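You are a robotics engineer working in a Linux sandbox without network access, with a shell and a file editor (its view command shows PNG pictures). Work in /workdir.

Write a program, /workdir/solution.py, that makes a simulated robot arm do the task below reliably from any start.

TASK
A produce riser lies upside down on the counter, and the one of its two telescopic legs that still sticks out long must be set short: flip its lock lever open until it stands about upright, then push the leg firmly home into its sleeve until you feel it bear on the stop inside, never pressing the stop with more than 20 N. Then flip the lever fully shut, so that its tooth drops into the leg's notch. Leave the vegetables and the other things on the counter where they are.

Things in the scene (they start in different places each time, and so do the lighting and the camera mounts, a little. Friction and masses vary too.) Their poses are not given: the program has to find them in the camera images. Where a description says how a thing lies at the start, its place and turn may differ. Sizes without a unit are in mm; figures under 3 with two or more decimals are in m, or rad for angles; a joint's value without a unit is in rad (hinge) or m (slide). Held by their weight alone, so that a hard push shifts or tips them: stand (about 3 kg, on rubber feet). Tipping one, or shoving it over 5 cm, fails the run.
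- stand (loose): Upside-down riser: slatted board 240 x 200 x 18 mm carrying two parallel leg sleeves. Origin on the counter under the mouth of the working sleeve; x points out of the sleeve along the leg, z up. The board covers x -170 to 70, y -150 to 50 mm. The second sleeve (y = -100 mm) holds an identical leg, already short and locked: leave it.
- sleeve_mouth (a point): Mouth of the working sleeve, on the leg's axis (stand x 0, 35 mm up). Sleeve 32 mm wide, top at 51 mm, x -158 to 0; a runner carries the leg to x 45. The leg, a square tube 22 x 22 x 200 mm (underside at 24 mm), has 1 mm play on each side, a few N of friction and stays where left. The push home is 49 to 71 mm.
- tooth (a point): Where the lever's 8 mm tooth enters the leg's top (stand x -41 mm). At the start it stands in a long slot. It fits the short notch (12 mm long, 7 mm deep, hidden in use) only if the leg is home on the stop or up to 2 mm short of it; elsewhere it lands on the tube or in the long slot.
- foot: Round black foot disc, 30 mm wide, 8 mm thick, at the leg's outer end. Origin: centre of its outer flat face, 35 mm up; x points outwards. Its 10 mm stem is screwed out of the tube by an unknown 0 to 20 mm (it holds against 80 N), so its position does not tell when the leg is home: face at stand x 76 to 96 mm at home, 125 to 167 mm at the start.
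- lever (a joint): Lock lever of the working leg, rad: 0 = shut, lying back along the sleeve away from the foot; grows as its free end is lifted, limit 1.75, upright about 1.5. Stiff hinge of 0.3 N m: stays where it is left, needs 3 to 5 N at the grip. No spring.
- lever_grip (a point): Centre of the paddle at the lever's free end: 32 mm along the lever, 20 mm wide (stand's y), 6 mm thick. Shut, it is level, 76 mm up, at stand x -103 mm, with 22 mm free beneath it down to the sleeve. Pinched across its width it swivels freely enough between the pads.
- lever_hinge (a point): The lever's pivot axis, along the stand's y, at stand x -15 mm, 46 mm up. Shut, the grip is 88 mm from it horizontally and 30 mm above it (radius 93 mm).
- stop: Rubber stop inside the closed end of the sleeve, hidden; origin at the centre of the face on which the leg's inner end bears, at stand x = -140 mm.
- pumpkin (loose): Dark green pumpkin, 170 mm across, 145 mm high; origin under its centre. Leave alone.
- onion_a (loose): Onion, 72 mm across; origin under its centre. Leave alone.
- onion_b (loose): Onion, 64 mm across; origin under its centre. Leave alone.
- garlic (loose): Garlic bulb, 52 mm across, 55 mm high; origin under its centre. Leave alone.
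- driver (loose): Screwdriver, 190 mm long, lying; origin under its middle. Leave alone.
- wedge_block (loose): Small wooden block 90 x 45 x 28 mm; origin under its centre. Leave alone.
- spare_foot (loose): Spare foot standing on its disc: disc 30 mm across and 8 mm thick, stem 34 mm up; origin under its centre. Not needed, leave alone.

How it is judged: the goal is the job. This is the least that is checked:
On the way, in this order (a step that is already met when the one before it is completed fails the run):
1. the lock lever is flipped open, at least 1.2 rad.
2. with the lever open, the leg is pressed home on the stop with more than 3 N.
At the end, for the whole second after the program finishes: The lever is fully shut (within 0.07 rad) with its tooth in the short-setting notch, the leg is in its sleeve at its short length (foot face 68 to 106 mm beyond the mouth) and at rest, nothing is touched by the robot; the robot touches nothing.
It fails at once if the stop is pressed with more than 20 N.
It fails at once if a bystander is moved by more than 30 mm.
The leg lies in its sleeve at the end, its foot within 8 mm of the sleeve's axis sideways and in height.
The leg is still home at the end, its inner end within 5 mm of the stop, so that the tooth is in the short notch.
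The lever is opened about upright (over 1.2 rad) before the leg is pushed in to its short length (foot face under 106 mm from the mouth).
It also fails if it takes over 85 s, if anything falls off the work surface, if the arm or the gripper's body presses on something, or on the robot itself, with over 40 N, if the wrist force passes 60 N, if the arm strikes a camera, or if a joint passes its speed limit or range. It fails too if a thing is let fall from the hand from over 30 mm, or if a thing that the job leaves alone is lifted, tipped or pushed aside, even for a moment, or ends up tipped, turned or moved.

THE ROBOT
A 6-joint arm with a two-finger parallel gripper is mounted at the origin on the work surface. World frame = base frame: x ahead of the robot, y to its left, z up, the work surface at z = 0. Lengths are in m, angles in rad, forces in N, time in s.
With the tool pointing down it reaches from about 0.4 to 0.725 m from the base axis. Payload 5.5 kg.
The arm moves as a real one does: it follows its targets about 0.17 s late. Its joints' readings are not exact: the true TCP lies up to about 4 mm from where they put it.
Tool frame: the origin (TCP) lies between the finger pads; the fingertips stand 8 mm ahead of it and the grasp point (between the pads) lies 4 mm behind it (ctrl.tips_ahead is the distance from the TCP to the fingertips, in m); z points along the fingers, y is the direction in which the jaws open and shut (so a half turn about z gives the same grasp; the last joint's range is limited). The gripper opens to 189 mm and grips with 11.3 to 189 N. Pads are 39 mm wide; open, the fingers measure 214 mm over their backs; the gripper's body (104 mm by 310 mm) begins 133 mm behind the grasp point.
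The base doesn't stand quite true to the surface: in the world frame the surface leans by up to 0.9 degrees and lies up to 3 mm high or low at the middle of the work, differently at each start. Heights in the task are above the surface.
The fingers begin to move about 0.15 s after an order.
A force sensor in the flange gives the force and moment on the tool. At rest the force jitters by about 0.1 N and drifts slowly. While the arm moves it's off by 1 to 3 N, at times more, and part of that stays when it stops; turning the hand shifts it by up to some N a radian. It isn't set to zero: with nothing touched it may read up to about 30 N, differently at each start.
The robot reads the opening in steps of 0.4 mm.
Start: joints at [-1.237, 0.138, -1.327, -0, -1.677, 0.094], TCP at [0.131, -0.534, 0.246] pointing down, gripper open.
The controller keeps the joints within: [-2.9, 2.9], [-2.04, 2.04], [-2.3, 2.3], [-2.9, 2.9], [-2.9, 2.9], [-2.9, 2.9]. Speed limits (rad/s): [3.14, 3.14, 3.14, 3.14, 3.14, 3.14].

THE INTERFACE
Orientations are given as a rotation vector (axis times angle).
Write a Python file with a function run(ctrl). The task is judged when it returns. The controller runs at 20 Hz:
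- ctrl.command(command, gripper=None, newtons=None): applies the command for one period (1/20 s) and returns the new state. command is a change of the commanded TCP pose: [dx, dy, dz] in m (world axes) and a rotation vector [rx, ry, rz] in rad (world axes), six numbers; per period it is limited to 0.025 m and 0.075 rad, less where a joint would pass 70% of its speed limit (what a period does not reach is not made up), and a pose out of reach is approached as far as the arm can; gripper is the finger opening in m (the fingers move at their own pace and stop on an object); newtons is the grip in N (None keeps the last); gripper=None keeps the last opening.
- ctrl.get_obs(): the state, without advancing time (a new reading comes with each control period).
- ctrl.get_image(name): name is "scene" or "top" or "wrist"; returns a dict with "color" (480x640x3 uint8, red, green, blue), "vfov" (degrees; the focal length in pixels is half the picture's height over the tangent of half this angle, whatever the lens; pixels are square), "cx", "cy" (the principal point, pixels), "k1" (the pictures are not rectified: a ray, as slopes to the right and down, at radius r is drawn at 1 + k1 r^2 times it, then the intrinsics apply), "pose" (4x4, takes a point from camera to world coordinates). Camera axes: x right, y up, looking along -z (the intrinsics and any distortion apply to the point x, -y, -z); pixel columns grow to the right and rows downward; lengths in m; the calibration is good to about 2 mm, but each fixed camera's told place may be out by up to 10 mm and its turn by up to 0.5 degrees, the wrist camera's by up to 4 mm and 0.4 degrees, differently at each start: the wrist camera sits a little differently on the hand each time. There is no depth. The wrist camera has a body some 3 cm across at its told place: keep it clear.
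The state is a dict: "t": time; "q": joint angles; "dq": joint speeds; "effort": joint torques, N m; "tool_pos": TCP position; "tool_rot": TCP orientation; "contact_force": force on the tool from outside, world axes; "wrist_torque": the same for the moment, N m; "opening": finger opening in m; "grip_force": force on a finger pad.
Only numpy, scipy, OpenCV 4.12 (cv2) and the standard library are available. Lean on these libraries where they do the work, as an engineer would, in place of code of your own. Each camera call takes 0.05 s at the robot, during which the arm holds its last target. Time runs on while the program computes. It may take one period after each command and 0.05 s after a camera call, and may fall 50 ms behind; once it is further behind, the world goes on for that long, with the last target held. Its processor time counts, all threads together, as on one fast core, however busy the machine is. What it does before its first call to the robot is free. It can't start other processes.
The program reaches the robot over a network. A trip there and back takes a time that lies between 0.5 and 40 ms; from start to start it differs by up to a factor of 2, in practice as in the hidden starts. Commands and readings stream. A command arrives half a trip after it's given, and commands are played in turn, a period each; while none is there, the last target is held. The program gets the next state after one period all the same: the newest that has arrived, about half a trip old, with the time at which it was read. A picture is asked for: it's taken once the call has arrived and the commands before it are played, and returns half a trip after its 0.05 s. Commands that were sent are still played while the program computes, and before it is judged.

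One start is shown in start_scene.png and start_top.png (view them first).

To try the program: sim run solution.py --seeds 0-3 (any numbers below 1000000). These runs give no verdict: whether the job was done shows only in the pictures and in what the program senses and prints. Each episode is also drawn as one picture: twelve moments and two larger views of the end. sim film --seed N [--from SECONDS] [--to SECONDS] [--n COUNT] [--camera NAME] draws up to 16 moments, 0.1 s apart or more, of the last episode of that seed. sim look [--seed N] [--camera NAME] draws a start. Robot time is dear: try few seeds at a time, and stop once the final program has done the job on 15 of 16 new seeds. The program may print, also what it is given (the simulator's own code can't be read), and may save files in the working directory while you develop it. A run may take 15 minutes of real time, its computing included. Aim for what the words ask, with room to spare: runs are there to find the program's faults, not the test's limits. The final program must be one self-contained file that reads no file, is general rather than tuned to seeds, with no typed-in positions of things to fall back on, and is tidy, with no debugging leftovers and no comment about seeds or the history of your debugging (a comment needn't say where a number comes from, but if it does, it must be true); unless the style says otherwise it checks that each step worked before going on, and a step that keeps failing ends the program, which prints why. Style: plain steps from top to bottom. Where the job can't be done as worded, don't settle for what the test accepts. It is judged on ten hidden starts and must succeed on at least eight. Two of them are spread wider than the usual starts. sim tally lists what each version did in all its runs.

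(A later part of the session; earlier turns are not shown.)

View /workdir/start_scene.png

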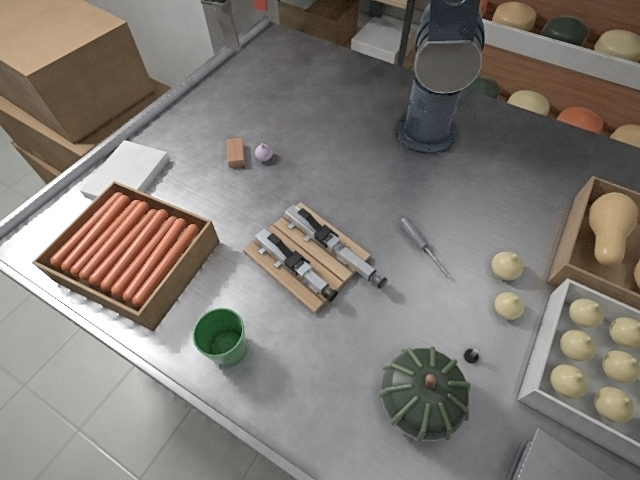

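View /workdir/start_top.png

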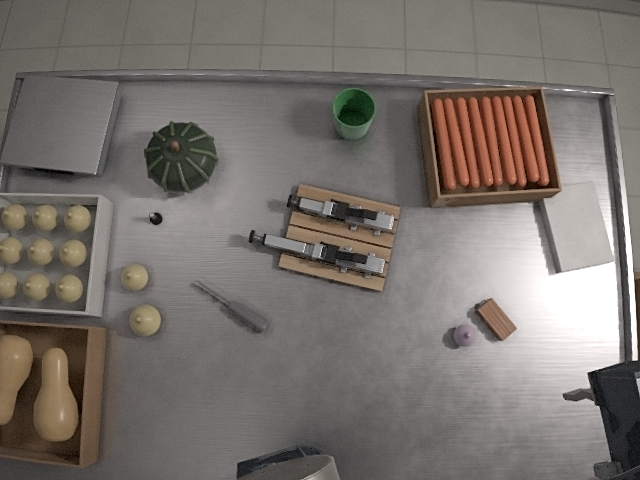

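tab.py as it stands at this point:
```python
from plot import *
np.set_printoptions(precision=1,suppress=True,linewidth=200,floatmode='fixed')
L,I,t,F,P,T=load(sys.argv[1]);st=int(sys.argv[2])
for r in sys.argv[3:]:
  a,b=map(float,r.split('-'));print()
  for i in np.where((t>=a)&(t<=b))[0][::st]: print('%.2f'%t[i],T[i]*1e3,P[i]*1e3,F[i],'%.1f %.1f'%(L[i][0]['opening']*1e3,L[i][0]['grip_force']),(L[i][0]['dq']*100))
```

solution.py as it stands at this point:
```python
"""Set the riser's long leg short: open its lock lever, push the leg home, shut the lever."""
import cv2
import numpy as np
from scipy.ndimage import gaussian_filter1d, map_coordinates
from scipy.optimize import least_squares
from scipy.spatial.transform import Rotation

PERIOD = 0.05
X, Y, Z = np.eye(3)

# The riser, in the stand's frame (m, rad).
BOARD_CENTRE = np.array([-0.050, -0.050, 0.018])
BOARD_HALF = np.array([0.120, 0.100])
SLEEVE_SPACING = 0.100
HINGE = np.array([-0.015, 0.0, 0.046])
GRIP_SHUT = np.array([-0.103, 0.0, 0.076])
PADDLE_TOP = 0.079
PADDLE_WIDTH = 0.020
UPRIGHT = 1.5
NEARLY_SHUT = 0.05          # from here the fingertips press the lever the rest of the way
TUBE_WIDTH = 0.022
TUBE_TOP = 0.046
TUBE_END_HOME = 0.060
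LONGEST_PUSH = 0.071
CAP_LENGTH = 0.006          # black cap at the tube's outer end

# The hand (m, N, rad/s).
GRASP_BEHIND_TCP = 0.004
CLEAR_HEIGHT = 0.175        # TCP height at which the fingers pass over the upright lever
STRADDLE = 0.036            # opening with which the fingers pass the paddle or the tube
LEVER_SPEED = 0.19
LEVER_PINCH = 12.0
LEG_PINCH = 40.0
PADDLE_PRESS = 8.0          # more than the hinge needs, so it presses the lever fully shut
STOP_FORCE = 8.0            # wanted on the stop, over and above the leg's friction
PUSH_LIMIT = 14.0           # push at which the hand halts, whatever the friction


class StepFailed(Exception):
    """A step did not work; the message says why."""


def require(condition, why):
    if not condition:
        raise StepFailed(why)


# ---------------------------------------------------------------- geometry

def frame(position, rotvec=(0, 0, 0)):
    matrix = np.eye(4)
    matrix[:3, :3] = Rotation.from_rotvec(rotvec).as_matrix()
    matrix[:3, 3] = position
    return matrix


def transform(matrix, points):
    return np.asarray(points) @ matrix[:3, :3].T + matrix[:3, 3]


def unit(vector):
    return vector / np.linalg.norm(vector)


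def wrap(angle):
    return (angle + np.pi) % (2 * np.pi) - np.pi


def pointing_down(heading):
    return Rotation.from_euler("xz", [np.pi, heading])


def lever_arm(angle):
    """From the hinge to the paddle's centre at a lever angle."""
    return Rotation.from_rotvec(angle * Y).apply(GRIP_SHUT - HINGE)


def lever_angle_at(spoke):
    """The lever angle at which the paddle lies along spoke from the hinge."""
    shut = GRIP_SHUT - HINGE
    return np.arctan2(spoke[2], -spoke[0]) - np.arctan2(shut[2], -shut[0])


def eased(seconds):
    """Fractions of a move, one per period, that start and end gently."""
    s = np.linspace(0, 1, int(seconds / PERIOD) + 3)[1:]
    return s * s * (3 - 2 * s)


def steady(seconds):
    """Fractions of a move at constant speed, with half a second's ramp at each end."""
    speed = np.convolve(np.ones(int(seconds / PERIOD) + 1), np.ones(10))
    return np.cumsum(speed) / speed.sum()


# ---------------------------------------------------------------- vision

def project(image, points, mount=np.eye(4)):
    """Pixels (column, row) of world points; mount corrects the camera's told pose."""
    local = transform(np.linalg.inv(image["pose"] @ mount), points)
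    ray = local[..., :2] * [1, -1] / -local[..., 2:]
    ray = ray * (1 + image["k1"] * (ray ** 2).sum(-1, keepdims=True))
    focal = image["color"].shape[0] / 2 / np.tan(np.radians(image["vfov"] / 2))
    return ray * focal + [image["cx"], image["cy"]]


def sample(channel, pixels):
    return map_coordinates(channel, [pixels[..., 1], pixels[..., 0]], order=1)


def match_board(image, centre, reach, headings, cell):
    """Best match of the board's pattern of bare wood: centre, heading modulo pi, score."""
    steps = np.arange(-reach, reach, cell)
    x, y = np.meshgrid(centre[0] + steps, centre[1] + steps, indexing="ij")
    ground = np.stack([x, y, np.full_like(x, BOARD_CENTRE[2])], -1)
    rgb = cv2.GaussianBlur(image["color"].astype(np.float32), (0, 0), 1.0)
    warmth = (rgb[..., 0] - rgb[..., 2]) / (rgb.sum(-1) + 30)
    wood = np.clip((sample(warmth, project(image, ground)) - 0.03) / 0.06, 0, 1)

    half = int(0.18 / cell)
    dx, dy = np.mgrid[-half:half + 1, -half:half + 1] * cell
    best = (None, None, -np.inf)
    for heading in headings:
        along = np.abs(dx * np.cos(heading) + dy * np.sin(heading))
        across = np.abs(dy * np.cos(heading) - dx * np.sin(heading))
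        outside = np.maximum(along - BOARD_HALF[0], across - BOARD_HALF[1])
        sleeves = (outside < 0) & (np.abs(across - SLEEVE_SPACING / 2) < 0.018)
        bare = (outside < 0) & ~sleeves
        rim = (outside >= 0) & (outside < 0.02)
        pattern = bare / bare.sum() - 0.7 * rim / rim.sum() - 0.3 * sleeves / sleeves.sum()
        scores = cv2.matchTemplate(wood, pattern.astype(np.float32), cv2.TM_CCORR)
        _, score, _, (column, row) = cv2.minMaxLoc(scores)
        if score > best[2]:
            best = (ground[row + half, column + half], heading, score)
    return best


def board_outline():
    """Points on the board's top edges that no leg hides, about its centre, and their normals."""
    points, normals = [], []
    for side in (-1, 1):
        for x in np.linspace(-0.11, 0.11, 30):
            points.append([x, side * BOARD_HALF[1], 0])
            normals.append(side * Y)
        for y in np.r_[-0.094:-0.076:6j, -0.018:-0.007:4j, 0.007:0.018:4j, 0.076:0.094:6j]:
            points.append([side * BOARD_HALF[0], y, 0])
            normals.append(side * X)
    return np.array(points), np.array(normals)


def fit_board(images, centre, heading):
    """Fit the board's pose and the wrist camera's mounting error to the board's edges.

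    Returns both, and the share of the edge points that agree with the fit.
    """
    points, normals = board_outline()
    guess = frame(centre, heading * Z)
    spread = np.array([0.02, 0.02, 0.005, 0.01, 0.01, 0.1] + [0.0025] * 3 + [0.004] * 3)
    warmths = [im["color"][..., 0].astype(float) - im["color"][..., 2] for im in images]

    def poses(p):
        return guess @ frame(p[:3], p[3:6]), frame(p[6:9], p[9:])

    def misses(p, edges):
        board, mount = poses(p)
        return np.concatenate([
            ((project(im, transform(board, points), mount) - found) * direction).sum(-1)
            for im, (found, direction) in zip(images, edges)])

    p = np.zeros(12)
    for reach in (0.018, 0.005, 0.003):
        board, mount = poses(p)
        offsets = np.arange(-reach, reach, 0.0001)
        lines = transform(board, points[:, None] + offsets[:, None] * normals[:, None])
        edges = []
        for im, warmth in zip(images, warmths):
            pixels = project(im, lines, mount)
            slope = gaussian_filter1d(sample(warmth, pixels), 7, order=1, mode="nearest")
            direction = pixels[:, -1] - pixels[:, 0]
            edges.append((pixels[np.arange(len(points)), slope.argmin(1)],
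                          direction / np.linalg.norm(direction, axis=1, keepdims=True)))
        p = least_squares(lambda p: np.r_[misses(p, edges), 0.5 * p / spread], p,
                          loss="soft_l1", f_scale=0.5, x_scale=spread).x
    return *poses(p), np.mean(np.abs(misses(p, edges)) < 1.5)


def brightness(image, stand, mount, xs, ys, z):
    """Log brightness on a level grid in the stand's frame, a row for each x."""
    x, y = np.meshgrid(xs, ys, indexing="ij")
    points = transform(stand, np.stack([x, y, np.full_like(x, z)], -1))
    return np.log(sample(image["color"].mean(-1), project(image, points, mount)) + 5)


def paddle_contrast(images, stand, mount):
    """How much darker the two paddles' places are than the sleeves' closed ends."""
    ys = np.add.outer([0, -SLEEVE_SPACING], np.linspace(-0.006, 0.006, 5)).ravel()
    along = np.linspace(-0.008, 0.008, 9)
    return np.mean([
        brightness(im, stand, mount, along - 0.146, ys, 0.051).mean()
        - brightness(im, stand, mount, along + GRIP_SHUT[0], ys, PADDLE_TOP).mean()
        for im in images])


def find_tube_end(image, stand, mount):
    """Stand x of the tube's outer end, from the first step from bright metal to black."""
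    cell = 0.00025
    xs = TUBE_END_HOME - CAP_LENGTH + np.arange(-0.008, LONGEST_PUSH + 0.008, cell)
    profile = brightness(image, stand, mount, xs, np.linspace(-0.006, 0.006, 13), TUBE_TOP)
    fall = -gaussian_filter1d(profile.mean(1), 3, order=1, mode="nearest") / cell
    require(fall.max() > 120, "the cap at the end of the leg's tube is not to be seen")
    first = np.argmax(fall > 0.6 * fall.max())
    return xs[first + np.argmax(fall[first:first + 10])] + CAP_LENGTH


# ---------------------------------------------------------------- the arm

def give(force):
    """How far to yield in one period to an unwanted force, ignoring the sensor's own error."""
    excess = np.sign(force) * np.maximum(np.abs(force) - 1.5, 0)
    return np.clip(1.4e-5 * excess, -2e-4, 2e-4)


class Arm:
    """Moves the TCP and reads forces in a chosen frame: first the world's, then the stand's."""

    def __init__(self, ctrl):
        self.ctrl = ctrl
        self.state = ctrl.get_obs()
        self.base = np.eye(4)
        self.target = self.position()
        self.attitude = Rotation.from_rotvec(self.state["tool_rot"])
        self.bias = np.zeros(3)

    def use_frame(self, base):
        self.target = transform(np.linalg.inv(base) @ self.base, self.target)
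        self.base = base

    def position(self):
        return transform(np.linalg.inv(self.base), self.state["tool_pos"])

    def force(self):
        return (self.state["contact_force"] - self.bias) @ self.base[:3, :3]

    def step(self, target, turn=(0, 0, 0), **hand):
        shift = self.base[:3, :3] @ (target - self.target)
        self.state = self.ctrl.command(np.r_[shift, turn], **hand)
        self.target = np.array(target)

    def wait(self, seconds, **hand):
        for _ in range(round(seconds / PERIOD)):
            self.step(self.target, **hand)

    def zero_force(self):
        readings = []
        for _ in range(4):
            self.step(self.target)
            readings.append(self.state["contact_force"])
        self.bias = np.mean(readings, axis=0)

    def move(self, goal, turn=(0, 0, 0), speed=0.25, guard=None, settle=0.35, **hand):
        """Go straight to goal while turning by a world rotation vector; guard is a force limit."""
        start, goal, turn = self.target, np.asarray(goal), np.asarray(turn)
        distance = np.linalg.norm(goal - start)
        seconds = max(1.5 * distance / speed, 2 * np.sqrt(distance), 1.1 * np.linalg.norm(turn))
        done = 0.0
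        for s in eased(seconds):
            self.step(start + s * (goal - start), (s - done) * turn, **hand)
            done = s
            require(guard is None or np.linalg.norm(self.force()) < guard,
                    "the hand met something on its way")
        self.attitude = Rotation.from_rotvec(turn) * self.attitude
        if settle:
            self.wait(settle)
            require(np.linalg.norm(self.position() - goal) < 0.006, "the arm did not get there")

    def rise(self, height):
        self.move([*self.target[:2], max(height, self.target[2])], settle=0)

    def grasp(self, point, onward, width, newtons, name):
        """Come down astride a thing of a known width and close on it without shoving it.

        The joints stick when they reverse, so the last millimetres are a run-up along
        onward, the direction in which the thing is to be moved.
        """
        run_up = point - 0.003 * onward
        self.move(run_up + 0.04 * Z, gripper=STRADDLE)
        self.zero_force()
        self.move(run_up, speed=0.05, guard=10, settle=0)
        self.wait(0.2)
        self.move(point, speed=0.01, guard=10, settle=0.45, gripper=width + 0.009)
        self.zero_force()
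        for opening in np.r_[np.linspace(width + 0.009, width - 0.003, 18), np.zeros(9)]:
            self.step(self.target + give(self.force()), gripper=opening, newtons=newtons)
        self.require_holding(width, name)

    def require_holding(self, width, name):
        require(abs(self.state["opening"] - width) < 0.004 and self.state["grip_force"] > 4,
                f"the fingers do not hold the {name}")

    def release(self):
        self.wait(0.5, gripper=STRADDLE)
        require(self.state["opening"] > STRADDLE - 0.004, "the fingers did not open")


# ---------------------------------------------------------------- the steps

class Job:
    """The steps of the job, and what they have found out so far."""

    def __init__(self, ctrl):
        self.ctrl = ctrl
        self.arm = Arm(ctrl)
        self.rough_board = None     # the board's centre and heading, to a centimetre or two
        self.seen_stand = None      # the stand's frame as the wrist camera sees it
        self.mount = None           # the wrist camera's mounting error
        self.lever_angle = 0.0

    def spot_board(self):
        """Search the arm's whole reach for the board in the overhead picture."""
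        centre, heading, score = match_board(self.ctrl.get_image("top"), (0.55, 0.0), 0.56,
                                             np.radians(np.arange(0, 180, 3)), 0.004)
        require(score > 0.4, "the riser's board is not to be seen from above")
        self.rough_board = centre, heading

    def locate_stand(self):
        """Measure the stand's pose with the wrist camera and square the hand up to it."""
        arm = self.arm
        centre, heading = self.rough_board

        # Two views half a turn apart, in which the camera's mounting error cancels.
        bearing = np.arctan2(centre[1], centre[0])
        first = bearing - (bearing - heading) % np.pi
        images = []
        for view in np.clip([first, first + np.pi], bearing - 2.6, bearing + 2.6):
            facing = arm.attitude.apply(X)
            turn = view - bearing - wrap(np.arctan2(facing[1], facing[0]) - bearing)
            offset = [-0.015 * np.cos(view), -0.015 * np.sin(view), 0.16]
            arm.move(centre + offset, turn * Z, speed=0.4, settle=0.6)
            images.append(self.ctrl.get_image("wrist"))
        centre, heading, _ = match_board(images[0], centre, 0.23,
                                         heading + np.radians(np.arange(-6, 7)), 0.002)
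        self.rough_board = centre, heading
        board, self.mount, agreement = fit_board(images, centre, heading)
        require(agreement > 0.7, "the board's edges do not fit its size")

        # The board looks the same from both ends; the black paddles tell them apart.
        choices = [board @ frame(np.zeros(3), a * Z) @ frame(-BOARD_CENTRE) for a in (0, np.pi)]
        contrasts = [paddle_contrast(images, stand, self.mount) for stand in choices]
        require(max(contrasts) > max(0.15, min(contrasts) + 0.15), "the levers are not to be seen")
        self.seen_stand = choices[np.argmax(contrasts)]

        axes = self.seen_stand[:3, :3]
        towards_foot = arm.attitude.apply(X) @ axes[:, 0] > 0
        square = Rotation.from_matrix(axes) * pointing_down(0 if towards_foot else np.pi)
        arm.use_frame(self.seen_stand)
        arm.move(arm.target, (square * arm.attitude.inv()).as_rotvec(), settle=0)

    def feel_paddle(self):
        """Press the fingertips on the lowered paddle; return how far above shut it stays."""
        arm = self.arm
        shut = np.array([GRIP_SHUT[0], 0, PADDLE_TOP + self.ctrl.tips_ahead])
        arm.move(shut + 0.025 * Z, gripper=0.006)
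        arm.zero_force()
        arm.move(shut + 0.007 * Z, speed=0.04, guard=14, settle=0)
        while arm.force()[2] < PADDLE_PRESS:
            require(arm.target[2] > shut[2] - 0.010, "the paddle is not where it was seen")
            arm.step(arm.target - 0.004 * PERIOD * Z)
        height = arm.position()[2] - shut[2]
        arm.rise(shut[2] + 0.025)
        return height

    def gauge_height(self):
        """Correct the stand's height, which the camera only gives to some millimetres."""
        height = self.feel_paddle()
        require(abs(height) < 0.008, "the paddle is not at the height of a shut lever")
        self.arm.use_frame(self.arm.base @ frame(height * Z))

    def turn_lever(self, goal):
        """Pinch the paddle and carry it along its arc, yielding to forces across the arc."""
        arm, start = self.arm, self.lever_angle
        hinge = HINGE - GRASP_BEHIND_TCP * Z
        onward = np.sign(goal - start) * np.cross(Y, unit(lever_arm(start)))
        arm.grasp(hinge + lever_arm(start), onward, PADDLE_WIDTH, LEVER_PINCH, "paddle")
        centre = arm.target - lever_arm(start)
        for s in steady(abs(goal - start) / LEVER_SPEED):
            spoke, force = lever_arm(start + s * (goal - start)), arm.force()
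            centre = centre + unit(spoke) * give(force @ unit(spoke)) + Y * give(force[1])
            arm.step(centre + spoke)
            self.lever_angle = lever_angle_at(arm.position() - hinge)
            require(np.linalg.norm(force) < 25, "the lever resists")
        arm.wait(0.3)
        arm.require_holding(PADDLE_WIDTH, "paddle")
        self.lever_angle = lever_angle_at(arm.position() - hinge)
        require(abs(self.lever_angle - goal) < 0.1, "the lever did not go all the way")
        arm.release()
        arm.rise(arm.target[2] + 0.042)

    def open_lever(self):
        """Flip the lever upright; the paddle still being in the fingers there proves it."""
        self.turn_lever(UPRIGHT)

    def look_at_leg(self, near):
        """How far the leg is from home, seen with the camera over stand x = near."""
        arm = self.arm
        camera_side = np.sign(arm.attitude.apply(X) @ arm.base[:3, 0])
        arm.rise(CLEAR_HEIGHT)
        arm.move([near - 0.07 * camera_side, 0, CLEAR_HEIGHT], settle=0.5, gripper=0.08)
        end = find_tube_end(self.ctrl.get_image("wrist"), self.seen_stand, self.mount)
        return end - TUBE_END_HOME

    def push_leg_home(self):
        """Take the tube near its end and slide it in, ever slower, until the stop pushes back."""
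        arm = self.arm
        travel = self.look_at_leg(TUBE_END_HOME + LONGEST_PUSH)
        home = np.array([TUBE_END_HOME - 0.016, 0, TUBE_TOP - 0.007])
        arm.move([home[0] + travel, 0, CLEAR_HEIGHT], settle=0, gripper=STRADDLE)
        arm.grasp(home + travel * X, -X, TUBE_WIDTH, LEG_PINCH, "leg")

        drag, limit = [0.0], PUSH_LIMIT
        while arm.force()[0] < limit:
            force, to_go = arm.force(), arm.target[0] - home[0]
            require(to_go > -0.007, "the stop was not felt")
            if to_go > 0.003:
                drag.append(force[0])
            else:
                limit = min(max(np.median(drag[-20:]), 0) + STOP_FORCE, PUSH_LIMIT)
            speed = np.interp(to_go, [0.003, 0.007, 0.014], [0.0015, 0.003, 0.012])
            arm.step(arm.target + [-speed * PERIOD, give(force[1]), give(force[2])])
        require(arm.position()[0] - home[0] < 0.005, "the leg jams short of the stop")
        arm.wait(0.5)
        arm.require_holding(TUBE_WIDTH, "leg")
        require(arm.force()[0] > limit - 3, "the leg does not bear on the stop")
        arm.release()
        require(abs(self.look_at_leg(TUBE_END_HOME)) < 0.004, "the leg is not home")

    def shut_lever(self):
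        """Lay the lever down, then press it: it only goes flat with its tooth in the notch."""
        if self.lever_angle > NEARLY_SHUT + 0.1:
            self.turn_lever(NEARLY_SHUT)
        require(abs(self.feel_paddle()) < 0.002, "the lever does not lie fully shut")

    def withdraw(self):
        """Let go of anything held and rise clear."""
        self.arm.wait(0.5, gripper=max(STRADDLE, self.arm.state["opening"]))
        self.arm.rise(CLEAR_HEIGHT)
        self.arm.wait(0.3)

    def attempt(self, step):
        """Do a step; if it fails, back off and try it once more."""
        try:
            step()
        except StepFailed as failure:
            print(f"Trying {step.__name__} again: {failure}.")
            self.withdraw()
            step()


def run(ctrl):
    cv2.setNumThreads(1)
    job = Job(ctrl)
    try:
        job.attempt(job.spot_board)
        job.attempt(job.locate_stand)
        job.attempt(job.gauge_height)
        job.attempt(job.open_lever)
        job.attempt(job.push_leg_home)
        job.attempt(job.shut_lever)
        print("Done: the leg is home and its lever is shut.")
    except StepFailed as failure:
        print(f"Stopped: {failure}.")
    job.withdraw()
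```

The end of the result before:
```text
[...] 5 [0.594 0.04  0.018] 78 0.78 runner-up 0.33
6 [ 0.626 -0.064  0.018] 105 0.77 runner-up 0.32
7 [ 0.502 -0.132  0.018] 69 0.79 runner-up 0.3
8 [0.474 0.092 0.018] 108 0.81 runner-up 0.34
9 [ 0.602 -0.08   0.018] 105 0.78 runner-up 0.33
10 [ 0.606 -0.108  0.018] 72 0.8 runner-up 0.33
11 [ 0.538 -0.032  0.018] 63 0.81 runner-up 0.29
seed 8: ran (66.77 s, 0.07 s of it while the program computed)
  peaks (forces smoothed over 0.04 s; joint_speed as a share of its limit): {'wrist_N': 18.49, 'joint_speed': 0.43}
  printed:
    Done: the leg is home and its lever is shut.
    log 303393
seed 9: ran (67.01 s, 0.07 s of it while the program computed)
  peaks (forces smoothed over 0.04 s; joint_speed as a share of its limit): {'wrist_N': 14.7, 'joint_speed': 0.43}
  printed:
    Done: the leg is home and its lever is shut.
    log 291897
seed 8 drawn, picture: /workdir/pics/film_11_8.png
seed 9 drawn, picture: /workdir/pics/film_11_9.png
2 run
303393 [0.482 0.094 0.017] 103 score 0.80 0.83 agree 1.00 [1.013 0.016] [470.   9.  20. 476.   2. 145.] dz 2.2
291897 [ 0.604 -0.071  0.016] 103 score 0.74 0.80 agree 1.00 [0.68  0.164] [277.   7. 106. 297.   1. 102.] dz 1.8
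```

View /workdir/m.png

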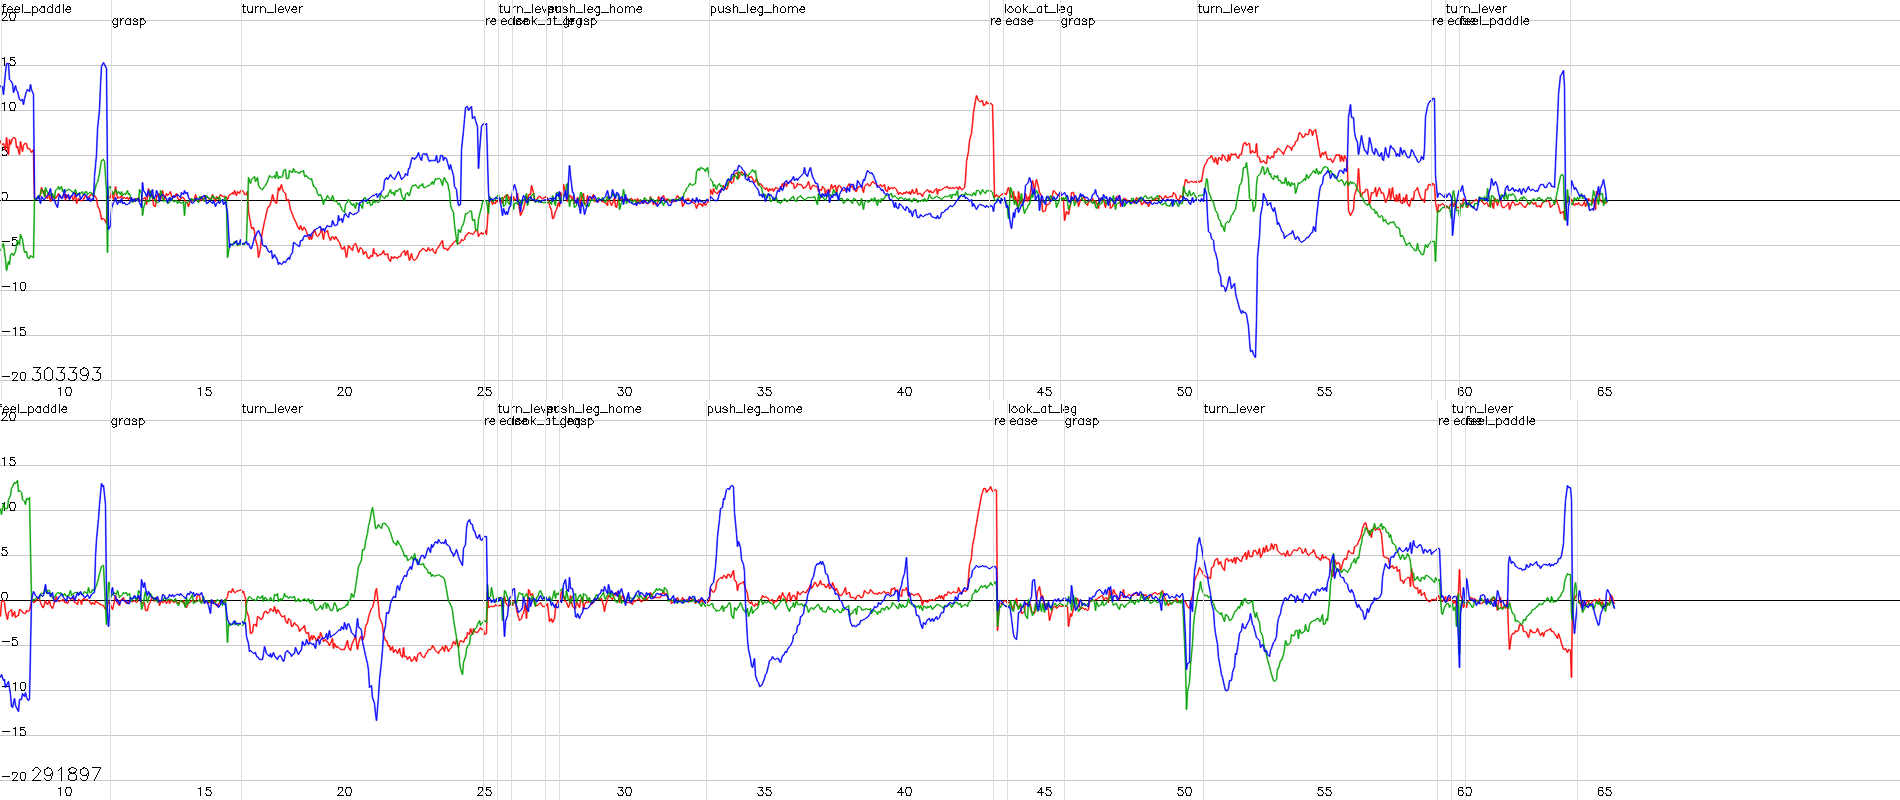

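```bash
cd /workdir; sed -i "s/(L\[i\]\[0\]\['dq'\]\*100))/(L[i][0]['dq'][:3]*100),L[i][0]['effort'][:3])/" tab.py; python3 tab.py 303393 2 49.8-53.4;python3 tab.py 291897 2 20-22 32.6-35; sim film --seed 8 --from 50 --to 54 --n 6 --camera wrist
```

```text

49.83 [  7.9   0.0 132.1] [  7.8   0.4 131.8] [ 0.3 -0.3  0.1] 26.4 0.0 [ 0.1 -0.1  0.1] [-11.0 -59.1  33.9]
49.92 [  7.9   0.0 132.1] [  7.8   0.4 132.0] [ 0.8 -0.6  0.0] 25.0 0.0 [-0.0 -0.4  0.1] [-11.0 -55.8  34.8]
50.02 [  7.9   0.0 132.1] [  7.8   0.3 132.1] [ 0.2 -0.3 -0.1] 23.6 0.0 [-0.1 -0.3  0.1] [-11.0 -55.8  35.7]
50.12 [  7.9   0.0 132.1] [  7.8   0.3 132.2] [ 0.1 -0.4 -0.3] 22.2 0.0 [ 0.0 -0.2  0.1] [-11.0 -55.8  36.6]
50.23 [  7.9   0.0 132.1] [  7.8   0.3 132.2] [ 0.3 -0.4 -0.0] 20.8 0.0 [-0.0  0.0  0.2] [-11.0 -55.8  37.5]
50.33 [  7.9   0.0 132.1] [  7.8   0.6 132.2] [2.3 0.7 0.1] 19.7 12.0 [-0.1  0.1  0.2] [-11.0 -56.1  38.4]
50.42 [  7.9   0.0 132.1] [  7.8   0.6 132.3] [1.9 0.4 0.1] 19.7 12.0 [0.1 0.1 0.2] [-11.0 -56.2  39.3]
50.52 [  8.0   0.0 132.1] [  7.8   0.6 132.3] [ 2.1  0.5 -0.4] 19.7 12.0 [-0.1  0.2  0.0] [-10.8 -56.2  40.3]
50.62 [  8.0   0.0 132.1] [  7.8   0.6 132.2] [ 2.0  0.9 -0.2] 19.7 12.0 [ 0.2  0.1 -0.0] [-10.6 -56.3  41.0]
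50.73 [  8.0   0.0 132.1] [  7.8   0.6 132.3] [1.9 0.2 0.0] 19.7 12.0 [-0.1  0.1 -0.0] [-10.5 -56.2  41.1]
50.83 [  7.9   0.0 132.1] [  7.8   0.6 132.3] [ 2.0  0.5 -0.0] 19.7 12.0 [ 0.3  0.1 -0.1] [-10.4 -56.2  41.1]
50.92 [  7.5   0.0 132.2] [  7.8   0.6 132.2] [2.1 0.5 0.2] 19.7 12.0 [-0.0 -0.1  0.1] [-12.6 -56.7  41.2]
51.02 [  6.7   0.0 132.4] [  7.6   0.6 132.3] [3.9 0.7 1.2] 19.7 12.0 [-0.8 -0.1  0.2] [-13.1 -58.4  42.4]
51.12 [  5.6   0.0 132.7] [  7.1   0.5 132.4] [ 4.5  2.1 -1.8] 19.7 12.0 [-2.0 -0.1 -0.1] [-13.4 -56.8  44.2]
51.23 [  4.1   0.0 133.0] [  6.1   0.6 132.5] [ 4.7  0.4 -3.7] 19.7 12.0 [-2.6 -0.4  0.0] [-13.5 -57.5  46.5]
51.33 [  2.4   0.0 133.3] [  4.8   0.6 132.7] [ 4.3 -0.3 -4.5] 19.7 12.0 [-3.3 -0.4  0.0] [-13.3 -57.9  49.1]
51.42 [  0.6   0.0 133.6] [  3.1   0.6 132.9] [ 4.7 -1.2 -5.9] 19.7 12.0 [-3.6 -0.5  0.0] [-13.2 -58.4  52.0]
51.52 [ -1.1   0.0 133.8] [  1.4   0.6 133.1] [ 4.7 -2.1 -7.9] 19.7 12.0 [-3.7 -0.3  0.1] [-13.1 -58.8  54.8]
51.62 [ -2.9   0.0 133.9] [ -0.4   0.6 133.3] [ 4.4 -3.0 -9.6] 19.7 12.0 [-4.1 -0.5  0.1] [-13.1 -59.2  57.3]
51.73 [ -4.6  -0.0 133.9] [ -2.1   0.6 133.4] [ 4.8 -3.5 -9.8] 19.7 12.0 [-4.0 -0.3  0.0] [-13.2 -59.5  59.4]
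51.83 [ -6.4  -0.1 133.9] [ -3.9   0.5 133.6] [ 4.3 -2.4 -9.5] 19.7 12.0 [-3.9 -0.3  0.2] [-13.2 -59.5  58.8]
51.92 [ -8.2  -0.1 133.8] [ -5.6   0.5 133.7] [ 4.4 -2.4 -8.5] 19.7 12.0 [-3.8 -0.2 -0.1] [-13.3 -59.4  58.1]
52.02 [-10.0  -0.1 133.7] [ -7.4   0.4 133.8] [ 5.0 -1.6 -9.7] 19.7 12.0 [-4.0 -0.0 -0.2] [-13.4 -59.8  58.5]
52.12 [-11.7  -0.1 133.6] [ -9.2   0.4 133.8] [  5.1  -1.1 -10.3] 19.7 12.0 [-4.1 -0.1 -0.2] [-13.5 -60.3  58.2]
52.23 [-13.5  -0.1 133.4] [-10.9   0.3 133.9] [  4.7   0.8 -11.7] 19.7 12.0 [-4.1 -0.1  0.1] [-13.6 -61.0  56.7]
52.33 [-15.3  -0.1 133.1] [-12.7   0.2 133.9] [  5.1   2.0 -12.7] 19.7 12.0 [-4.1 -0.1 -0.0] [-13.7 -61.5  54.3]
52.42 [-17.0  -0.1 132.8] [-14.4   0.2 134.0] [  6.3   3.6 -12.5] 19.7 12.0 [-4.0  0.0 -0.1] [-13.8 -61.9  51.5]
52.52 [-18.8  -0.1 132.4] [-16.2   0.1 134.0] [  6.1   4.2 -12.8] 19.7 12.0 [-3.9 -0.1 -0.0] [-13.9 -62.4  48.1]
52.62 [-20.5  -0.0 132.0] [-17.9  -0.0 134.1] [  6.3   0.2 -15.6] 19.7 12.0 [-4.1 -0.2  0.1] [-14.0 -62.9  44.2]
52.73 [-22.3   0.0 131.5] [-19.6  -0.1 134.1] [  5.5  -0.1 -16.7] 19.7 12.0 [-3.9 -0.1  0.0] [-13.6 -63.6  39.8]
52.83 [-24.0   0.0 131.0] [-21.4  -0.2 134.1] [  5.3  -0.6 -17.5] 19.7 12.0 [-4.1 -0.1  0.0] [-13.5 -64.1  29.5]
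52.92 [-25.7   0.0 130.4] [-23.1  -0.3 133.9] [ 4.9  2.7 -6.4] 19.7 12.0 [-4.1 -0.6 -0.9] [-13.6 -58.9  25.7]
53.02 [-27.4   0.0 129.9] [-24.9  -0.4 133.6] [ 4.2  2.9 -1.8] 19.7 12.0 [-4.0 -0.2 -0.9] [-13.4 -57.0  23.9]
53.12 [-29.1   0.1 129.6] [-26.6  -0.4 133.4] [4.4 3.6 0.8] 19.7 12.0 [-3.8  0.0 -0.7] [-13.2 -56.1  23.2]
53.23 [-30.9   0.1 129.3] [-28.3  -0.4 133.1] [ 4.0  3.1 -0.1] 19.7 12.0 [-4.0 -0.0 -0.8] [-13.2 -56.0  23.1]
53.33 [-32.6   0.2 129.0] [-30.1  -0.4 132.8] [ 4.7  2.8 -0.4] 20.1 12.0 [-4.1  0.1 -0.7] [-13.3 -56.2  23.2]

20.01 [-70.4  -0.3 116.4] [-72.7  -0.3 115.4] [-5.2 -0.7 -3.7] 20.1 12.0 [ 2.3 -1.8 -0.1] [ 13.6 -83.3  68.1]
20.11 [-68.9  -0.3 117.5] [-71.3  -0.3 116.5] [-5.4 -0.9 -3.2] 20.1 12.0 [ 2.3 -1.9 -0.0] [ 13.7 -83.0  67.9]
20.21 [-67.5  -0.3 118.5] [-69.9  -0.3 117.5] [-5.5 -0.9 -2.9] 20.1 12.0 [ 2.3 -1.8  0.0] [ 13.7 -82.8  67.5]
20.31 [-66.0  -0.3 119.4] [-68.5  -0.3 118.6] [-5.5 -0.8 -2.5] 20.1 12.0 [ 2.7 -1.7 -0.1] [ 13.7 -82.7  66.7]
20.41 [-64.5  -0.3 120.4] [-67.0  -0.3 119.6] [-4.5 -0.7 -2.8] 20.1 12.0 [ 2.4 -1.9  0.2] [ 13.7 -82.8  65.6]
20.51 [-63.0  -0.3 121.3] [-65.5  -0.3 120.7] [-5.6  0.0 -3.2] 20.1 12.0 [ 2.7 -1.9  0.1] [ 13.6 -82.9  64.0]
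20.61 [-61.5  -0.3 122.2] [-64.0  -0.3 121.7] [-4.5  0.2 -3.8] 19.7 12.0 [ 2.6 -1.8 -0.1] [ 13.5 -83.3  61.9]
20.71 [-60.0  -0.3 123.1] [-62.5  -0.4 122.7] [-4.0  1.4 -4.2] 19.7 12.0 [ 2.5 -1.8 -0.1] [ 13.5 -83.7  59.1]
20.81 [-58.4  -0.3 123.9] [-60.9  -0.5 123.7] [-4.9  3.7 -3.1] 19.7 12.0 [ 2.4 -1.9  0.2] [ 14.4 -83.1  55.5]
20.91 [-56.9  -0.2 124.8] [-59.3  -0.5 124.7] [-4.0  4.5 -3.4] 19.7 12.0 [ 2.7 -1.7  0.1] [ 14.2 -83.9  53.6]
21.01 [-55.3  -0.1 125.5] [-57.7  -0.5 125.8] [-4.0  5.7 -5.7] 19.7 12.0 [ 2.7 -1.8 -0.1] [ 14.0 -84.6  50.9]
21.11 [-53.7  -0.0 126.3] [-56.0  -0.6 126.8] [-2.5  7.4 -7.0] 19.7 12.0 [ 2.9 -2.0  0.4] [ 13.9 -85.6  47.6]
21.21 [-52.0   0.1 126.9] [-54.3  -0.7 127.8] [-1.5  8.6 -9.7] 19.7 12.0 [ 2.8 -1.9  0.0] [ 13.7 -86.8  43.3]
21.31 [-50.3   0.3 127.4] [-52.6  -0.8 128.9] [ -0.9  10.3 -10.9] 19.7 12.0 [ 3.0 -2.1  0.1] [ 13.5 -88.3  37.8]
21.41 [-48.6   0.6 127.9] [-50.9  -1.5 130.1] [  1.0   7.9 -12.6] 19.7 12.0 [ 2.9 -2.0  0.0] [ 12.4 -89.2  31.1]
21.51 [-46.9   0.8 128.3] [-49.2  -2.1 131.1] [ -0.6   8.4 -10.7] 19.7 12.0 [ 2.8 -2.5 -1.4] [ 12.9 -87.4  29.3]
21.61 [-45.1   1.0 128.6] [-47.6  -2.1 131.8] [-2.5  7.9 -6.8] 19.7 12.0 [ 2.8 -2.5 -1.5] [ 14.1 -85.0  27.5]
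21.71 [-43.4   1.1 129.0] [-46.1  -2.1 132.5] [-3.8  8.5 -3.8] 20.1 12.0 [ 2.8 -2.7 -1.3] [ 15.0 -83.0  26.1]
21.81 [-41.7   1.3 129.5] [-44.5  -2.1 133.2] [-4.5  8.2 -1.4] 20.1 12.0 [ 2.8 -2.4 -1.4] [ 15.4 -81.7  25.1]
21.91 [-40.0   1.5 130.0] [-42.9  -2.1 133.8] [-5.1  7.8 -1.0] 20.1 12.0 [ 2.9 -2.4 -1.2] [ 15.5 -80.8  24.5]

32.64 [109.0   0.0  39.0] [108.7   0.4  39.2] [ 0.2 -0.2  0.4] 23.2 0.0 [-0.1  0.1  0.0] [-10.8 -27.8  37.5]
32.74 [109.0   0.0  39.0] [108.7   0.4  39.2] [ 0.0 -0.2  0.4] 21.8 12.2 [-0.1  0.2 -0.2] [-10.9 -27.8  38.5]
32.84 [109.0   0.0  39.0] [108.7   0.4  39.2] [-0.4 -0.2 -0.1] 21.8 40.0 [-0.0  0.0  0.2] [-10.8 -27.8  39.5]
32.94 [109.0   0.0  39.0] [108.7   0.4  39.2] [ 0.0 -0.3 -0.3] 21.8 40.0 [-0.2 -0.1 -0.1] [-10.9 -27.8  40.2]
33.04 [109.0   0.0  39.0] [108.7   0.4  39.2] [ 0.2 -0.7  0.3] 21.8 40.0 [-0.1  0.1 -0.1] [-10.9 -27.8  40.2]
33.14 [109.0   0.0  39.0] [108.7   0.4  39.2] [-0.2 -0.4  0.1] 21.8 40.0 [-0.1  0.1  0.1] [-10.8 -27.8  40.2]
33.24 [109.0   0.0  39.0] [108.7   0.4  39.2] [-0.4 -0.5 -0.0] 21.8 40.0 [ 0.2 -0.0 -0.1] [-10.9 -27.8  40.2]
33.34 [107.8   0.0  39.0] [108.6   0.4  39.2] [-0.1 -0.7  0.4] 21.8 40.0 [-0.6 -0.1 -0.1] [-12.1 -27.0  41.1]
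33.44 [106.6   0.0  39.0] [108.2   0.4  39.1] [ 1.0 -0.4  1.8] 21.8 40.0 [-1.7 -0.0  0.0] [-12.1 -24.8  43.3]
33.54 [105.4   0.0  39.0] [107.1   0.5  39.1] [ 1.2 -1.1  3.7] 21.8 40.0 [-2.3  0.5 -0.2] [-11.9 -24.9  46.0]
33.64 [104.2   0.0  39.0] [106.0   0.7  38.9] [ 2.2 -1.1  7.1] 21.8 40.0 [-2.2  0.1  0.1] [-12.3 -24.2  48.6]
33.74 [103.0   0.0  39.2] [104.8   0.8  38.8] [ 2.5 -1.1 10.1] 21.8 40.0 [-2.2  0.0  0.1] [-12.5 -23.2  50.2]
33.84 [101.8   0.0  39.4] [103.6   0.9  38.8] [ 2.7 -1.3 11.3] 21.8 40.0 [-2.3  0.1  0.2] [-12.6 -22.5  52.3]
33.94 [100.6   0.0  39.7] [102.4   1.1  38.8] [ 2.4 -0.8 12.3] 21.8 40.0 [-2.1  0.1 -0.1] [-12.7 -22.0  54.8]
34.04 [99.4  0.0 39.9] [101.3   1.2  38.8] [ 2.8 -0.2 12.3] 21.8 40.0 [-2.3 -0.1  0.2] [-12.8 -21.6  57.5]
34.14 [98.2  0.0 40.2] [100.1   1.3  38.8] [ 2.8 -1.7 12.7] 21.8 40.0 [-2.3 -0.2  0.0] [-13.1 -21.2  60.5]
34.24 [97.0 -0.0 40.6] [98.9  1.2 38.9] [ 2.2 -0.8  9.8] 21.8 40.0 [-2.3  0.4  0.6] [-12.6 -21.0  60.2]
34.34 [95.8 -0.0 40.8] [97.6  1.1 39.0] [ 1.1 -0.9  5.9] 21.8 40.0 [-2.3  0.1  0.3] [-12.2 -20.5  63.0]
34.44 [94.6 -0.0 41.0] [96.4  1.1 39.1] [ 1.9 -0.3  5.9] 21.8 40.0 [-2.3  0.4  0.6] [-12.1 -24.9  63.1]
34.54 [93.4 -0.0 41.1] [95.2  1.0 39.1] [ 2.0 -1.1  4.0] 21.8 40.0 [-2.2  0.5  0.3] [-12.0 -25.5  63.8]
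34.64 [92.2 -0.0 41.2] [94.0  0.9 39.2] [ 1.3 -1.4 -0.3] 21.8 40.0 [-2.3  0.8  1.3] [-11.6 -27.5  66.0]
34.74 [91.0 -0.0 41.2] [92.7  1.1 39.5] [-0.1 -1.8 -5.5] 21.8 40.0 [-2.4  0.5  1.9] [-11.2 -30.3  68.7]
34.84 [89.8 -0.0 41.1] [91.5  1.0 40.1] [-0.2 -0.8 -7.2] 21.8 40.0 [-2.3  0.3  1.7] [-10.9 -31.0  69.8]
34.94 [88.6 -0.0 41.0] [90.3  0.7 40.6] [-0.7 -1.1 -6.5] 21.8 40.0 [-2.4  0.3  1.1] [-10.9 -30.8  69.5]
picture: /workdir/pics/part_1_8.png
```

```bash
cd /workdir; python3 - <<'E'
s=open('solution.py').read()
def rep(a,b):
    global s
    assert s.count(a)==1,a
    s=s.replace(a,b)
rep("LEVER_SPEED = 0.19\n","LEVER_SPEED = 0.22\nLEVER_LEAN = 3.0            # push towards the hinge, so as not to pull the stand up by its lever\n")
rep('''            centre = centre + unit(spoke) * give(force @ unit(spoke)) + Y * give(force[1])
''','''            outward = unit(spoke)
            centre = centre + outward * give(force @ outward - LEVER_LEAN) + Y * give(force[1])
''')
rep("score > 0.4","score > 0.5");rep("fall.max() > 120","fall.max() > 90");rep("0.6 * fall.max()","0.5 * fall.max()")
rep('''does not bear on the stop")
''','''does not bear on the stop")
        print(f"The leg went in {1000 * (home[0] + travel - arm.position()[0]):.0f} mm "
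              f"and bears on the stop under a push of {arm.force()[0]:.1f} N.")
''')
open('solution.py','w').write(s)
E
sed -n '/^# -* the steps/,$p' solution.py; sim run solution.py --seeds 100-103
```

```text
# ---------------------------------------------------------------- the steps

class Job:
    """The steps of the job, and what they have found out so far."""

    def __init__(self, ctrl):
        self.ctrl = ctrl
        self.arm = Arm(ctrl)
        self.rough_board = None     # the board's centre and heading, to a centimetre or two
        self.seen_stand = None      # the stand's frame as the wrist camera sees it
        self.mount = None           # the wrist camera's mounting error
        self.lever_angle = 0.0

    def spot_board(self):
        """Search the arm's whole reach for the board in the overhead picture."""
        centre, heading, score = match_board(self.ctrl.get_image("top"), (0.55, 0.0), 0.56,
                                             np.radians(np.arange(0, 180, 3)), 0.004)
        require(score > 0.5, "the riser's board is not to be seen from above")
        self.rough_board = centre, heading

    def locate_stand(self):
        """Measure the stand's pose with the wrist camera and square the hand up to it."""
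        arm = self.arm
        centre, heading = self.rough_board

        # Two views half a turn apart, in which the camera's mounting error cancels.
        bearing = np.arctan2(centre[1], centre[0])
        first = bearing - (bearing - heading) % np.pi
        images = []
        for view in np.clip([first, first + np.pi], bearing - 2.6, bearing + 2.6):
            facing = arm.attitude.apply(X)
            turn = view - bearing - wrap(np.arctan2(facing[1], facing[0]) - bearing)
            offset = [-0.015 * np.cos(view), -0.015 * np.sin(view), 0.16]
            arm.move(centre + offset, turn * Z, speed=0.4, settle=0.6)
            images.append(self.ctrl.get_image("wrist"))
        centre, heading, _ = match_board(images[0], centre, 0.23,
                                         heading + np.radians(np.arange(-6, 7)), 0.002)
        self.rough_board = centre, heading
        board, self.mount, agreement = fit_board(images, centre, heading)
        require(agreement > 0.7, "the board's edges do not fit its size")

        # The board looks the same from both ends; the black paddles tell them apart.
        choices = [board @ frame(np.zeros(3), a * Z) @ frame(-BOARD_CENTRE) for a in (0, np.pi)]
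        contrasts = [paddle_contrast(images, stand, self.mount) for stand in choices]
        require(max(contrasts) > max(0.15, min(contrasts) + 0.15), "the levers are not to be seen")
        self.seen_stand = choices[np.argmax(contrasts)]

        axes = self.seen_stand[:3, :3]
        towards_foot = arm.attitude.apply(X) @ axes[:, 0] > 0
        square = Rotation.from_matrix(axes) * pointing_down(0 if towards_foot else np.pi)
        arm.use_frame(self.seen_stand)
        arm.move(arm.target, (square * arm.attitude.inv()).as_rotvec(), settle=0)

    def feel_paddle(self):
        """Press the fingertips on the lowered paddle; return how far above shut it stays."""
        arm = self.arm
        shut = np.array([GRIP_SHUT[0], 0, PADDLE_TOP + self.ctrl.tips_ahead])
        arm.move(shut + 0.025 * Z, gripper=0.006)
        arm.zero_force()
        arm.move(shut + 0.007 * Z, speed=0.04, guard=14, settle=0)
        while arm.force()[2] < PADDLE_PRESS:
            require(arm.target[2] > shut[2] - 0.010, "the paddle is not where it was seen")
            arm.step(arm.target - 0.004 * PERIOD * Z)
        height = arm.position()[2] - shut[2]
        arm.rise(shut[2] + 0.025)
        return height

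    def gauge_height(self):
        """Correct the stand's height, which the camera only gives to some millimetres."""
        height = self.feel_paddle()
        require(abs(height) < 0.008, "the paddle is not at the height of a shut lever")
        self.arm.use_frame(self.arm.base @ frame(height * Z))

    def turn_lever(self, goal):
        """Pinch the paddle and carry it along its arc, yielding to forces across the arc."""
        arm, start = self.arm, self.lever_angle
        hinge = HINGE - GRASP_BEHIND_TCP * Z
        onward = np.sign(goal - start) * np.cross(Y, unit(lever_arm(start)))
        arm.grasp(hinge + lever_arm(start), onward, PADDLE_WIDTH, LEVER_PINCH, "paddle")
        centre = arm.target - lever_arm(start)
        for s in steady(abs(goal - start) / LEVER_SPEED):
            spoke, force = lever_arm(start + s * (goal - start)), arm.force()
            outward = unit(spoke)
            centre = centre + outward * give(force @ outward - LEVER_LEAN) + Y * give(force[1])
            arm.step(centre + spoke)
            self.lever_angle = lever_angle_at(arm.position() - hinge)
            require(np.linalg.norm(force) < 25, "the lever resists")
        arm.wait(0.3)
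        arm.require_holding(PADDLE_WIDTH, "paddle")
        self.lever_angle = lever_angle_at(arm.position() - hinge)
        require(abs(self.lever_angle - goal) < 0.1, "the lever did not go all the way")
        arm.release()
        arm.rise(arm.target[2] + 0.042)

    def open_lever(self):
        """Flip the lever upright; the paddle still being in the fingers there proves it."""
        self.turn_lever(UPRIGHT)

    def look_at_leg(self, near):
        """How far the leg is from home, seen with the camera over stand x = near."""
        arm = self.arm
        camera_side = np.sign(arm.attitude.apply(X) @ arm.base[:3, 0])
        arm.rise(CLEAR_HEIGHT)
        arm.move([near - 0.07 * camera_side, 0, CLEAR_HEIGHT], settle=0.5, gripper=0.08)
        end = find_tube_end(self.ctrl.get_image("wrist"), self.seen_stand, self.mount)
        return end - TUBE_END_HOME

    def push_leg_home(self):
        """Take the tube near its end and slide it in, ever slower, until the stop pushes back."""
        arm = self.arm
        travel = self.look_at_leg(TUBE_END_HOME + LONGEST_PUSH)
        home = np.array([TUBE_END_HOME - 0.016, 0, TUBE_TOP - 0.007])
        arm.move([home[0] + travel, 0, CLEAR_HEIGHT], settle=0, gripper=STRADDLE)
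        arm.grasp(home + travel * X, -X, TUBE_WIDTH, LEG_PINCH, "leg")

        drag, limit = [0.0], PUSH_LIMIT
        while arm.force()[0] < limit:
            force, to_go = arm.force(), arm.target[0] - home[0]
            require(to_go > -0.007, "the stop was not felt")
            if to_go > 0.003:
                drag.append(force[0])
            else:
                limit = min(max(np.median(drag[-20:]), 0) + STOP_FORCE, PUSH_LIMIT)
            speed = np.interp(to_go, [0.003, 0.007, 0.014], [0.0015, 0.003, 0.012])
            arm.step(arm.target + [-speed * PERIOD, give(force[1]), give(force[2])])
        require(arm.position()[0] - home[0] < 0.005, "the leg jams short of the stop")
        arm.wait(0.5)
        arm.require_holding(TUBE_WIDTH, "leg")
        require(arm.force()[0] > limit - 3, "the leg does not bear on the stop")
        print(f"The leg went in {1000 * (home[0] + travel - arm.position()[0]):.0f} mm "
              f"and bears on the stop under a push of {arm.force()[0]:.1f} N.")
        arm.release()
        require(abs(self.look_at_leg(TUBE_END_HOME)) < 0.004, "the leg is not home")

    def shut_lever(self):
        """Lay the lever down, then press it: it only goes flat with its tooth in the notch."""
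        if self.lever_angle > NEARLY_SHUT + 0.1:
            self.turn_lever(NEARLY_SHUT)
        require(abs(self.feel_paddle()) < 0.002, "the lever does not lie fully shut")

    def withdraw(self):
        """Let go of anything held and rise clear."""
        self.arm.wait(0.5, gripper=max(STRADDLE, self.arm.state["opening"]))
        self.arm.rise(CLEAR_HEIGHT)
        self.arm.wait(0.3)

    def attempt(self, step):
        """Do a step; if it fails, back off and try it once more."""
        try:
            step()
        except StepFailed as failure:
            print(f"Trying {step.__name__} again: {failure}.")
            self.withdraw()
            step()


def run(ctrl):
    cv2.setNumThreads(1)
    job = Job(ctrl)
    try:
        job.attempt(job.spot_board)
        job.attempt(job.locate_stand)
        job.attempt(job.gauge_height)
        job.attempt(job.open_lever)
        job.attempt(job.push_leg_home)
        job.attempt(job.shut_lever)
        print("Done: the leg is home and its lever is shut.")
    except StepFailed as failure:
        print(f"Stopped: {failure}.")
    job.withdraw()
seed 100: ran (65.67 s, 0.07 s of it while the program computed)
  peaks (forces smoothed over 0.04 s; joint_speed as a share of its limit): {'wrist_N': 16.65, 'joint_speed': 0.43}
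  printed:
    The leg went in 71 mm and bears on the stop under a push of 10.5 N.
    Done: the leg is home and its lever is shut.
seed 101: ran (66.22 s, 0.07 s of it while the program computed)
  peaks (forces smoothed over 0.04 s; joint_speed as a share of its limit): {'wrist_N': 22.47, 'joint_speed': 0.43}
  printed:
    The leg went in 60 mm and bears on the stop under a push of 9.3 N.
    Done: the leg is home and its lever is shut.
seed 102: ran (63.52 s, 0.07 s of it while the program computed)
  peaks (forces smoothed over 0.04 s; joint_speed as a share of its limit): {'wrist_N': 14.11, 'joint_speed': 0.43}
  printed:
    The leg went in 64 mm and bears on the stop under a push of 10.0 N.
    Done: the leg is home and its lever is shut.
seed 103: ran (62.21 s, 0.08 s of it while the program computed)
  peaks (forces smoothed over 0.04 s; joint_speed as a share of its limit): {'wrist_N': 21.58, 'joint_speed': 0.43}
  printed:
    The leg went in 74 mm and bears on the stop under a push of 13.0 N.
    Trying push_leg_home again: the leg is not home.
    The leg went in 0 mm and bears on the stop under a push of 10.0 N.
    Stopped: the leg is not home.
seed 100 drawn, picture: /workdir/pics/film_15_100.png
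seed 101 drawn, picture: /workdir/pics/film_15_101.png
seed 102 drawn, picture: /workdir/pics/film_15_102.png
seed 103 drawn, picture: /workdir/pics/film_15_103.png
4 run
```

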